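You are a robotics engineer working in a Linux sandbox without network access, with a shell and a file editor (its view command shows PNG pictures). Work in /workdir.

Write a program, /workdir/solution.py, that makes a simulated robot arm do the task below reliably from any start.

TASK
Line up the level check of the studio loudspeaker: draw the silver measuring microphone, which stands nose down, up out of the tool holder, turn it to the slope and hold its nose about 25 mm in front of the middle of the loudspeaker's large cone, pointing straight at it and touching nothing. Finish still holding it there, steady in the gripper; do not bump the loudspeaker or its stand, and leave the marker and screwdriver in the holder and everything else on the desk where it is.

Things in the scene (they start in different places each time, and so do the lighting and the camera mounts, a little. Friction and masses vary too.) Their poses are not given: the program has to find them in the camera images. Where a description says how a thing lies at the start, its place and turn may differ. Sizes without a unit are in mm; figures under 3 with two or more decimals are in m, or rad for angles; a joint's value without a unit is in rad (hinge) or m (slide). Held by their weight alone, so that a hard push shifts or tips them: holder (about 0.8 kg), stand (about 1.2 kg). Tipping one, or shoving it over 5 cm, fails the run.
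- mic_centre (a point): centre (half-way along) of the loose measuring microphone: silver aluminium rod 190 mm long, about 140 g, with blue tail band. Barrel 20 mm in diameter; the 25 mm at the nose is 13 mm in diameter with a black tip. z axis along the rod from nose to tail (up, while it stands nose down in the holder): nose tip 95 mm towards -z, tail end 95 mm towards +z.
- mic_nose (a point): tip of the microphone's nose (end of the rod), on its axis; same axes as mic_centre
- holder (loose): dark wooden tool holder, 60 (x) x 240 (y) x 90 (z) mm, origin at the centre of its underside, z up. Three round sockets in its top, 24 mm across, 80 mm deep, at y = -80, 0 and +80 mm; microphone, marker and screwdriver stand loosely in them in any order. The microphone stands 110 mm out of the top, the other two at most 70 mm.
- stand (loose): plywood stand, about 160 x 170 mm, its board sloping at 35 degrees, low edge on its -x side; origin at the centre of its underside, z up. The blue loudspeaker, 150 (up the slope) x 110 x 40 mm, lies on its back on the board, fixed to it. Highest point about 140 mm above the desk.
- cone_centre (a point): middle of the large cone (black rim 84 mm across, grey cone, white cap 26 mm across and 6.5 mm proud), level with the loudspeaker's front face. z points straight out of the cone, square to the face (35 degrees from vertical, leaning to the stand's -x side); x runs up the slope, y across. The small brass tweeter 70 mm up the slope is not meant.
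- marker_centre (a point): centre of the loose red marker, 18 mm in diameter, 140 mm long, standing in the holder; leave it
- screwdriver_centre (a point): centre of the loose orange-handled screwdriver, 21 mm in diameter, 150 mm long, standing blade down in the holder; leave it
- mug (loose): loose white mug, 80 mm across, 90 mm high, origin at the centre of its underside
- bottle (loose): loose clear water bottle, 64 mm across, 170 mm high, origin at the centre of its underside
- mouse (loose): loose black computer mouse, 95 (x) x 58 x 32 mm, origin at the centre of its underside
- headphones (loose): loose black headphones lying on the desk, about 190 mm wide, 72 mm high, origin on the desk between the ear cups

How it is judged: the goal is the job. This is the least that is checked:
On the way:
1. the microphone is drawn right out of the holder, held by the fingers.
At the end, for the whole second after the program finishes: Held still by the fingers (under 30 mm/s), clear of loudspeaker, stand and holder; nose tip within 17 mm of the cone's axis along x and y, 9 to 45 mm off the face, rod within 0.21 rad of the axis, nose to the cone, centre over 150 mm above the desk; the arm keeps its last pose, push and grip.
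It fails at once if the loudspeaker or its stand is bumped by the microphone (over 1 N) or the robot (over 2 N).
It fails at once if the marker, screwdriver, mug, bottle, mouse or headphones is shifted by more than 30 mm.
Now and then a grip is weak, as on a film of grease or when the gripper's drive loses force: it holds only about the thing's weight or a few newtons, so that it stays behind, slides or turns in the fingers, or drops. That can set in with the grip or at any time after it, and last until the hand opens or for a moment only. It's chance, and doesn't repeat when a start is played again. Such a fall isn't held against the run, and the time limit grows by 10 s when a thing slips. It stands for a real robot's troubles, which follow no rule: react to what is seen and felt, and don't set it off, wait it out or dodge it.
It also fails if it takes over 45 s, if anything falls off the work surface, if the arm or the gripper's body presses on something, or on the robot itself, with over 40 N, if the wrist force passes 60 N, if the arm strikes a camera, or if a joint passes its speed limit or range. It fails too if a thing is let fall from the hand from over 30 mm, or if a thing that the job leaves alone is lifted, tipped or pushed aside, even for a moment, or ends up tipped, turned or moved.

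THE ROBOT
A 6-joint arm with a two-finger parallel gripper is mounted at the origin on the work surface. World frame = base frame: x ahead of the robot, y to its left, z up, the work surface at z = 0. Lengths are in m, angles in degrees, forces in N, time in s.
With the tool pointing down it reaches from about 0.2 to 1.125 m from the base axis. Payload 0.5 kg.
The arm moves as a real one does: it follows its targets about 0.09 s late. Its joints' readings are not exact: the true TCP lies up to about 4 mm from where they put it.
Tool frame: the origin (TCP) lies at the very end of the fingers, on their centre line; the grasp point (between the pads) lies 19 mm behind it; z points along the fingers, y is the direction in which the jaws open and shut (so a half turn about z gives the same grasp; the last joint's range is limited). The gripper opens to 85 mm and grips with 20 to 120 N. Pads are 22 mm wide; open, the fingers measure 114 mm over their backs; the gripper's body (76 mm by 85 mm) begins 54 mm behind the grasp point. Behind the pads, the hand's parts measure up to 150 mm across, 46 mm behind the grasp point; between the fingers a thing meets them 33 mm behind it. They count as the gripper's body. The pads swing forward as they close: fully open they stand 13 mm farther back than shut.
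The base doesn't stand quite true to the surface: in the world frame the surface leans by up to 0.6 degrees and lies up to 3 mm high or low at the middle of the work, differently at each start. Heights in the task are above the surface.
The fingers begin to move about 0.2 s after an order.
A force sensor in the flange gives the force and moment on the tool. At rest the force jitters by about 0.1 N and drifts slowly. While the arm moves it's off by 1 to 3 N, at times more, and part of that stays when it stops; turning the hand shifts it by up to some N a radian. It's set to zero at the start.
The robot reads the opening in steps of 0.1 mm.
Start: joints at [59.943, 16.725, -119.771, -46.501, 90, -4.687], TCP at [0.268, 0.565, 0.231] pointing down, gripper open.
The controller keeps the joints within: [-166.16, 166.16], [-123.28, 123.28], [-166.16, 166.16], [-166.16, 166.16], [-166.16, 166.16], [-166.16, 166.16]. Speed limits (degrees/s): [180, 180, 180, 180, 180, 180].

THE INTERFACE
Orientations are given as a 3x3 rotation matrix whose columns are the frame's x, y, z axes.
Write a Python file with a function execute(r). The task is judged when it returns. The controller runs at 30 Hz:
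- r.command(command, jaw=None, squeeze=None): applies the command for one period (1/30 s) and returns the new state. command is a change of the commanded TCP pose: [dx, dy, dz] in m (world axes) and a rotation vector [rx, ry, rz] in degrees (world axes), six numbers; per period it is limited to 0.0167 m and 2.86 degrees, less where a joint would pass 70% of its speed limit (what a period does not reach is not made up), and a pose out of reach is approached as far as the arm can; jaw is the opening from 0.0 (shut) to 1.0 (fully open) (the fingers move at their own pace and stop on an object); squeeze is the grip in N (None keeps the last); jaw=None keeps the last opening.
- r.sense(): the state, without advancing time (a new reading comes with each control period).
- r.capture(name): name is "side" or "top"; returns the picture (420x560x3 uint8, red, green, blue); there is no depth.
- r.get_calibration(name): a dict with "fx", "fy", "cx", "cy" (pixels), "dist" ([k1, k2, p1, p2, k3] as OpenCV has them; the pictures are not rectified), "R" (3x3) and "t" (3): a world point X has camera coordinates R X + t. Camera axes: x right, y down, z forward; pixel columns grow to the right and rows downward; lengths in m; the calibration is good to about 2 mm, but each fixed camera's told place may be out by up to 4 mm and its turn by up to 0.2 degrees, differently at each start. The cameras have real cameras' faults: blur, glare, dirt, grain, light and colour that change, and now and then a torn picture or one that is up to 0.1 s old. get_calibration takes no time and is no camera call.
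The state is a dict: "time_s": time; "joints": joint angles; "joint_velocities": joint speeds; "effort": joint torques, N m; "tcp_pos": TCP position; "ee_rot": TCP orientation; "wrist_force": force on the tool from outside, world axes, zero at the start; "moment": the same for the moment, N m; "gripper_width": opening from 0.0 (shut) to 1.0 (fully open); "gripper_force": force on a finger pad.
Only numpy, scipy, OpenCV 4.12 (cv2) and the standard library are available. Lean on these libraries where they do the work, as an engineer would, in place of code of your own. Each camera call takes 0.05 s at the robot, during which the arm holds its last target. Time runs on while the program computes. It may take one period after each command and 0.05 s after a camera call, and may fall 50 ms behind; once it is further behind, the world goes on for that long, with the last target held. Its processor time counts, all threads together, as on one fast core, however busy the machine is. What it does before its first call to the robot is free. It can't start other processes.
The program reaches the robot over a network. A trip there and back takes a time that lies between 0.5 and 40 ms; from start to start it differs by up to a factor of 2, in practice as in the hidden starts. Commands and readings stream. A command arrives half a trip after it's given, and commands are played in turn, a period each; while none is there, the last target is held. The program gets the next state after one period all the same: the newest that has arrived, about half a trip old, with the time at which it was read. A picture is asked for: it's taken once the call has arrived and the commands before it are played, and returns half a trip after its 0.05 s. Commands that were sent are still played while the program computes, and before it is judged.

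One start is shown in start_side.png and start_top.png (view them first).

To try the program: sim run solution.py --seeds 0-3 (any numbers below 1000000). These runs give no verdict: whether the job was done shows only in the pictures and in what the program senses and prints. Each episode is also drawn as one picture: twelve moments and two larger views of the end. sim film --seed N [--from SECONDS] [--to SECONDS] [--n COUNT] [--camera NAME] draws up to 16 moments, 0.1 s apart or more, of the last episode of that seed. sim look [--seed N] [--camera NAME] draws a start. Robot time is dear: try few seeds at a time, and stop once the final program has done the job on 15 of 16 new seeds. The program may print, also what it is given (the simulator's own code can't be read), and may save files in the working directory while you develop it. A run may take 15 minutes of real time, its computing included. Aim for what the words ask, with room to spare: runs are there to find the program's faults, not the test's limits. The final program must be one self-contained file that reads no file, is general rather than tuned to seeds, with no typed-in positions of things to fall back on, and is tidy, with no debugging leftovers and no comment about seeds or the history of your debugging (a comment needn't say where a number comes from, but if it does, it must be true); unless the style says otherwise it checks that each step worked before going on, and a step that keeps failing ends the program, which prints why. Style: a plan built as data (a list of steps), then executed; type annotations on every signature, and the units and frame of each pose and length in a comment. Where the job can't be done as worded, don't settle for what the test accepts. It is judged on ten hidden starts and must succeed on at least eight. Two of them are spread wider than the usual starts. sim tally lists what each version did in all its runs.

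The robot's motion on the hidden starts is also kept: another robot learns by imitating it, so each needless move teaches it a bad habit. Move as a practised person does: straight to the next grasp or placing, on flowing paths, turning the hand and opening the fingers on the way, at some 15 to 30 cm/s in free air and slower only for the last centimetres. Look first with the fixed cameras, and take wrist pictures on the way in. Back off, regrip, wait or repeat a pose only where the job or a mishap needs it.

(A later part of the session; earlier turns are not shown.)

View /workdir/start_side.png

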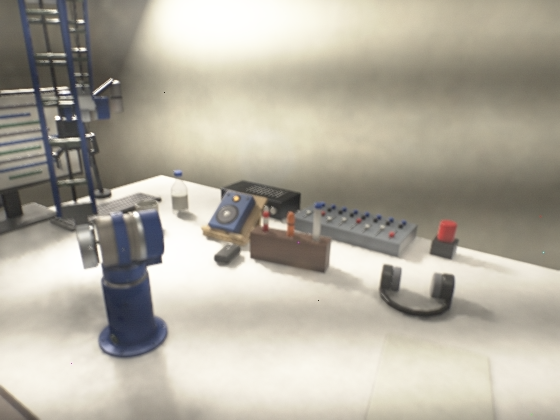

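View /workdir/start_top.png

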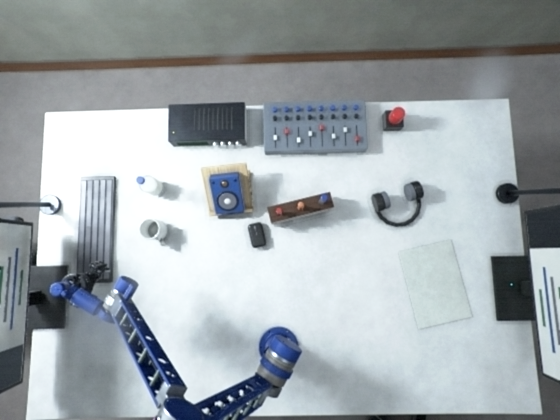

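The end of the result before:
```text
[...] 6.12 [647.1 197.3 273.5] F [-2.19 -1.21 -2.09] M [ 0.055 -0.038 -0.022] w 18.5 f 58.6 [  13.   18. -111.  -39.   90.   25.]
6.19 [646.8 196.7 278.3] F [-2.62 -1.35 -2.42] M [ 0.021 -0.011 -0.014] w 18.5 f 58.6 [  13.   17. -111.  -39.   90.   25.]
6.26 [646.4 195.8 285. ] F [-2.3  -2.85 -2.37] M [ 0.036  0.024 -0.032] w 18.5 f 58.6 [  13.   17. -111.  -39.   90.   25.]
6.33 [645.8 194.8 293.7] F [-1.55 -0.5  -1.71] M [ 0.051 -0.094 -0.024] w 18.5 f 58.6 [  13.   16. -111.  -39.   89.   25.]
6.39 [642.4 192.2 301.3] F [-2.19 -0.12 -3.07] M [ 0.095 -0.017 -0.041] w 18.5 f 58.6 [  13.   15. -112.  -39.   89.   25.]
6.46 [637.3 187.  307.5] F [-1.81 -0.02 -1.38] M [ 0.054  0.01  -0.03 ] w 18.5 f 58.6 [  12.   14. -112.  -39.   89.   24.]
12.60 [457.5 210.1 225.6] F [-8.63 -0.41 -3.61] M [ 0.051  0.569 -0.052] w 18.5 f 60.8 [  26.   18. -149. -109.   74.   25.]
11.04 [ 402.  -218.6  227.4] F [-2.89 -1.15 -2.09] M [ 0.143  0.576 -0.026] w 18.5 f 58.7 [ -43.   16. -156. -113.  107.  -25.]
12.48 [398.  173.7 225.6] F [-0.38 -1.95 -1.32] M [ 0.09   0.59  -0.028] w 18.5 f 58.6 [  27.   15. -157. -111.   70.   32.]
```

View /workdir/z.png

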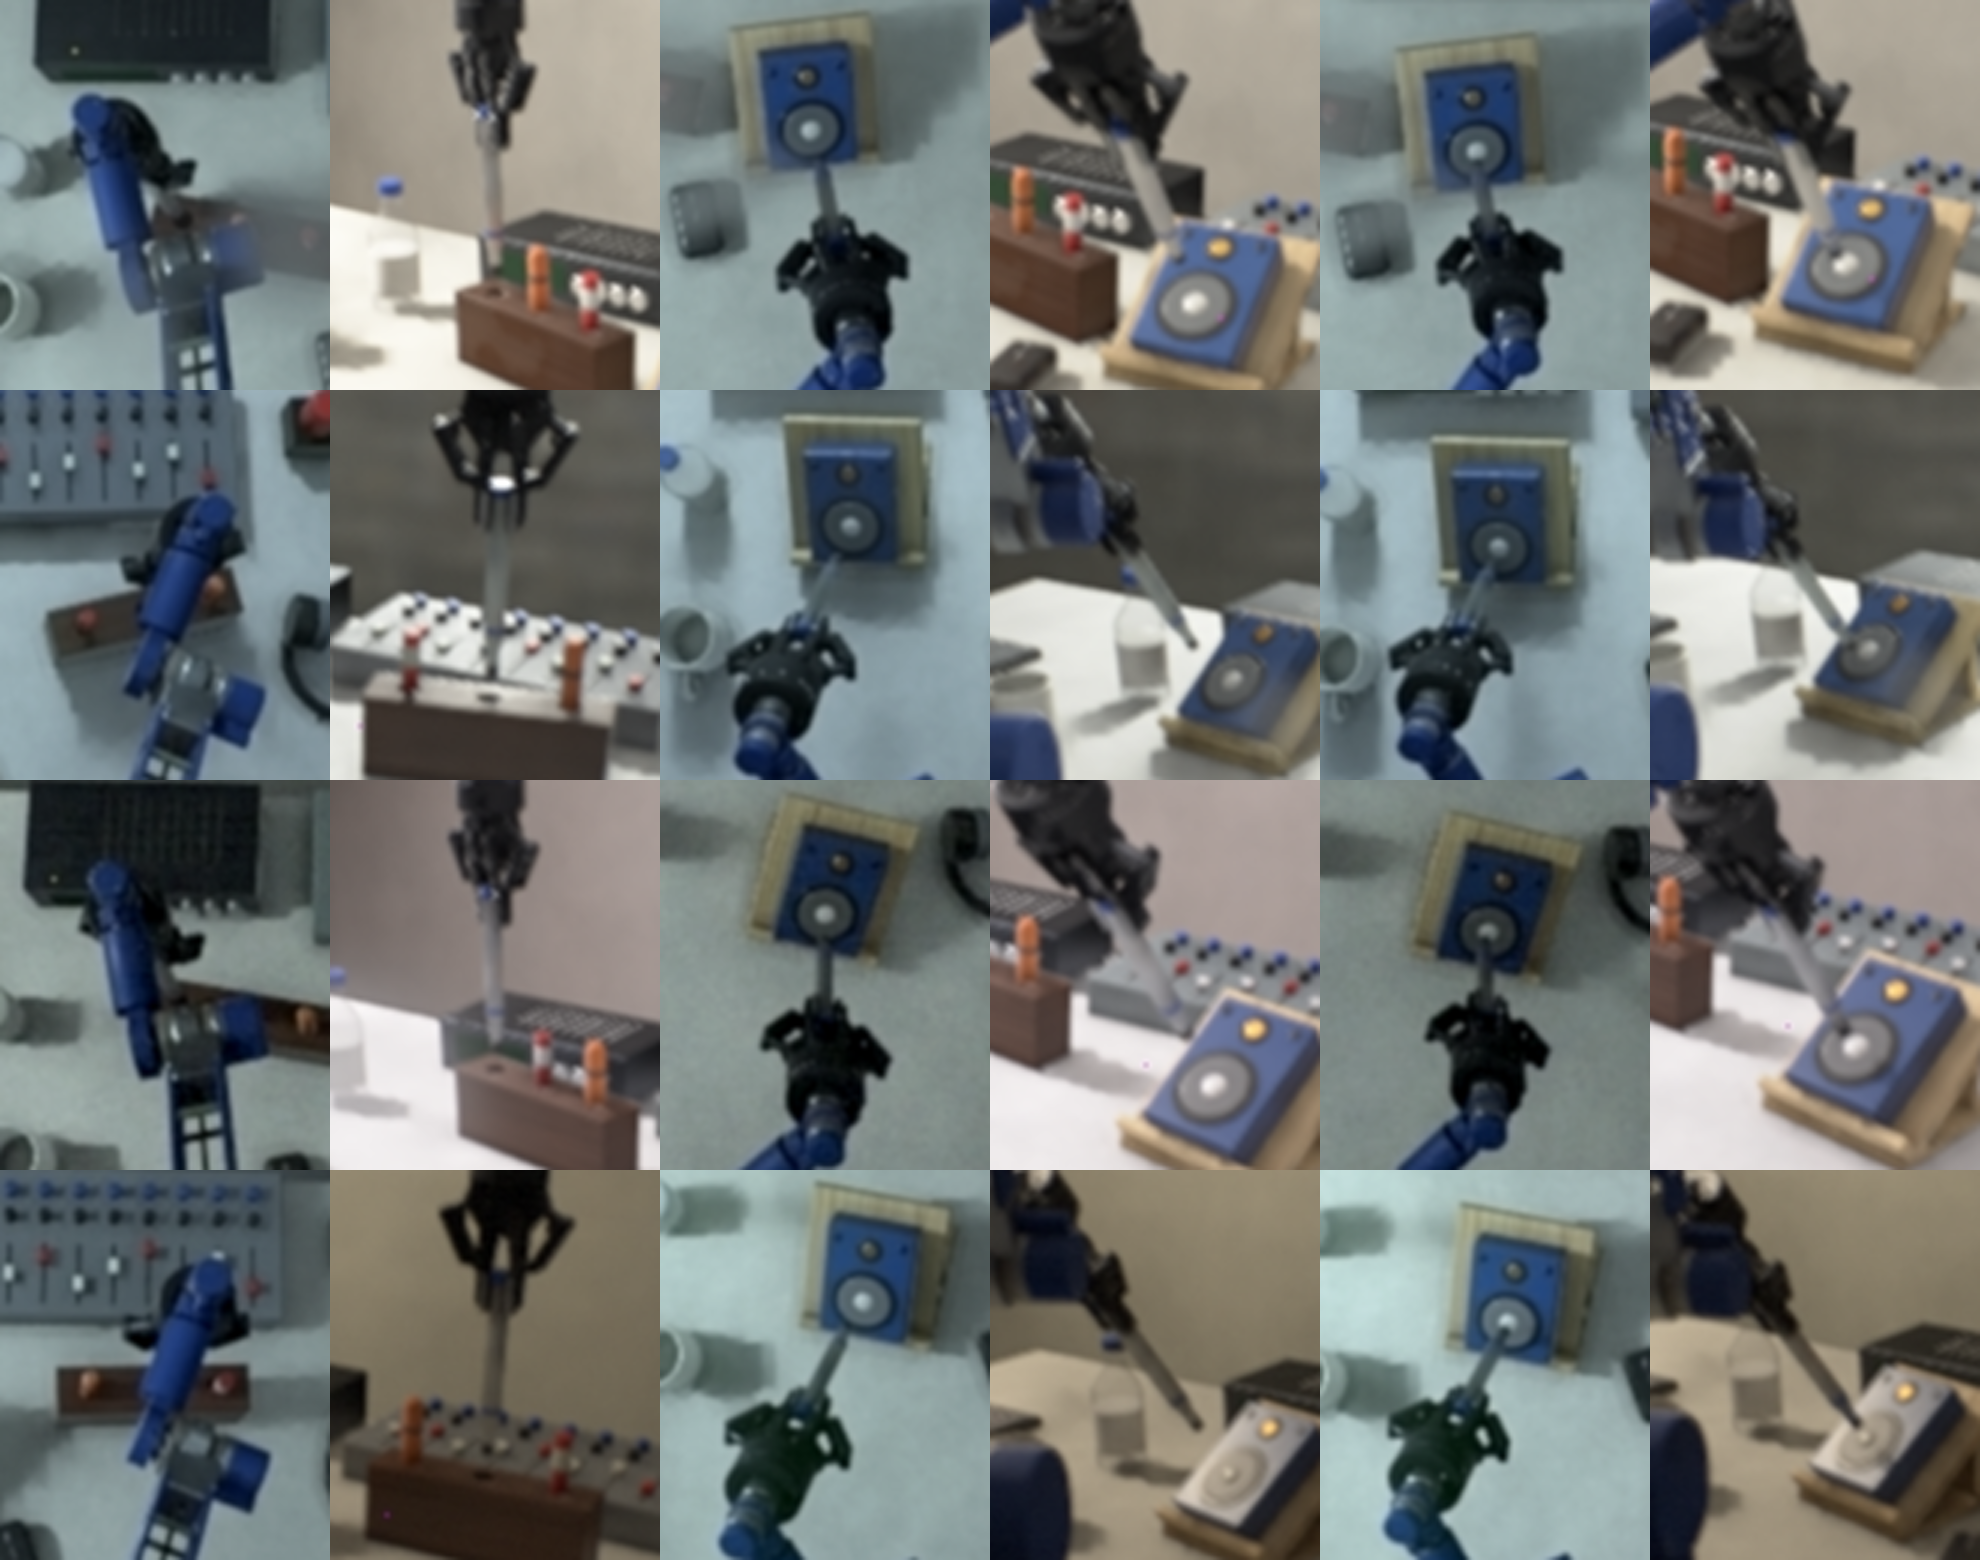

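```bash
cd /workdir; sim tally; cat > kin.py <<'E'
import pickle,numpy as np
from scipy.optimize import least_squares
from scipy.spatial.transform import Rotation as Ro
np.set_printoptions(suppress=True,precision=4,linewidth=200)
def fk(q,p):
    h,a2,a3,d4,d5,d6=p; q=np.radians(q); 
    R1=Ro.from_euler('z',q[:,0]); Y=lambda a:Ro.from_euler('y',a)
    R2=R1*Y(q[:,1]); R3=R2*Y(-q[:,2]); R4=R3*Y(q[:,3]); R5=R4*Ro.from_euler('z',np.pi/2-q[:,4])
    P=np.array([0,0,h])+R2.apply([0,0,a2])+R3.apply([0,0,a3])+R1.apply([0,d4,0])+R4.apply([0,0,d5])
    return P,R5
if __name__=='__main__':
  L=[s for k in range(4) for s in pickle.load(open(f'runs/r{k}.pkl','rb'))['log']]
  q=np.array([s['joints'] for s in L]); X=np.array([s['tcp_pos'] for s in L]); E=np.array([s['ee_rot'] for s in L])
  P,R5=fk(q,[0]*6); 
  print((R5.inv().as_matrix()@E)[::200,:,2])
  f=least_squares(lambda p:(fk(q,p)[0]+p[5]*E[:,:,2]-X).ravel(),[.2,.6,.5,.1,.1,.2]); print(f.x,np.abs(f.fun).max())
  print(np.c_[q[::200,5],(R5.inv().as_matrix()@E)[::200,:,0]])
E
python3 kin.py
```

```text
version 1, grab.py: 2 runs, on seeds 0-1; peak wrist force 0 N, highest fall 0 mm, largest shift of a thing to be left alone 0 mm
version 2, grab.py: 16 runs, on seeds 0-15; peak wrist force 0 N, highest fall 0 mm, largest shift of a thing to be left alone 0 mm
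version 3, dev.py: 4 runs, on seeds 0-3; peak wrist force 7 N, highest fall 0 mm, largest shift of a thing to be left alone 10 mm
The program as it stands hasn't run.
[[ 1.     -0.     -0.    ]
 [ 0.8203  0.5719 -0.    ]
 [ 1.      0.0021 -0.    ]
 [ 0.8397 -0.5431  0.    ]
 [ 0.9926 -0.1212 -0.    ]
 [ 1.      0.     -0.    ]
 [ 0.7248 -0.689   0.    ]]
[0.2419 0.5574 0.4589 0.0511 0.1466 0.2115] 4.440892098500626e-16
[[ -4.6877   0.       0.0817   0.9967]
 [-27.2794  -0.2621   0.376    0.8888]
 [-37.5434  -0.0013   0.6094   0.7929]
 [ 24.7595  -0.2274  -0.3517   0.9081]
 [ 20.1431  -0.0418  -0.3418   0.9388]
 [-15.4634  -0.       0.2666   0.9638]
 [ 35.0115  -0.3953  -0.4158   0.819 ]]
```

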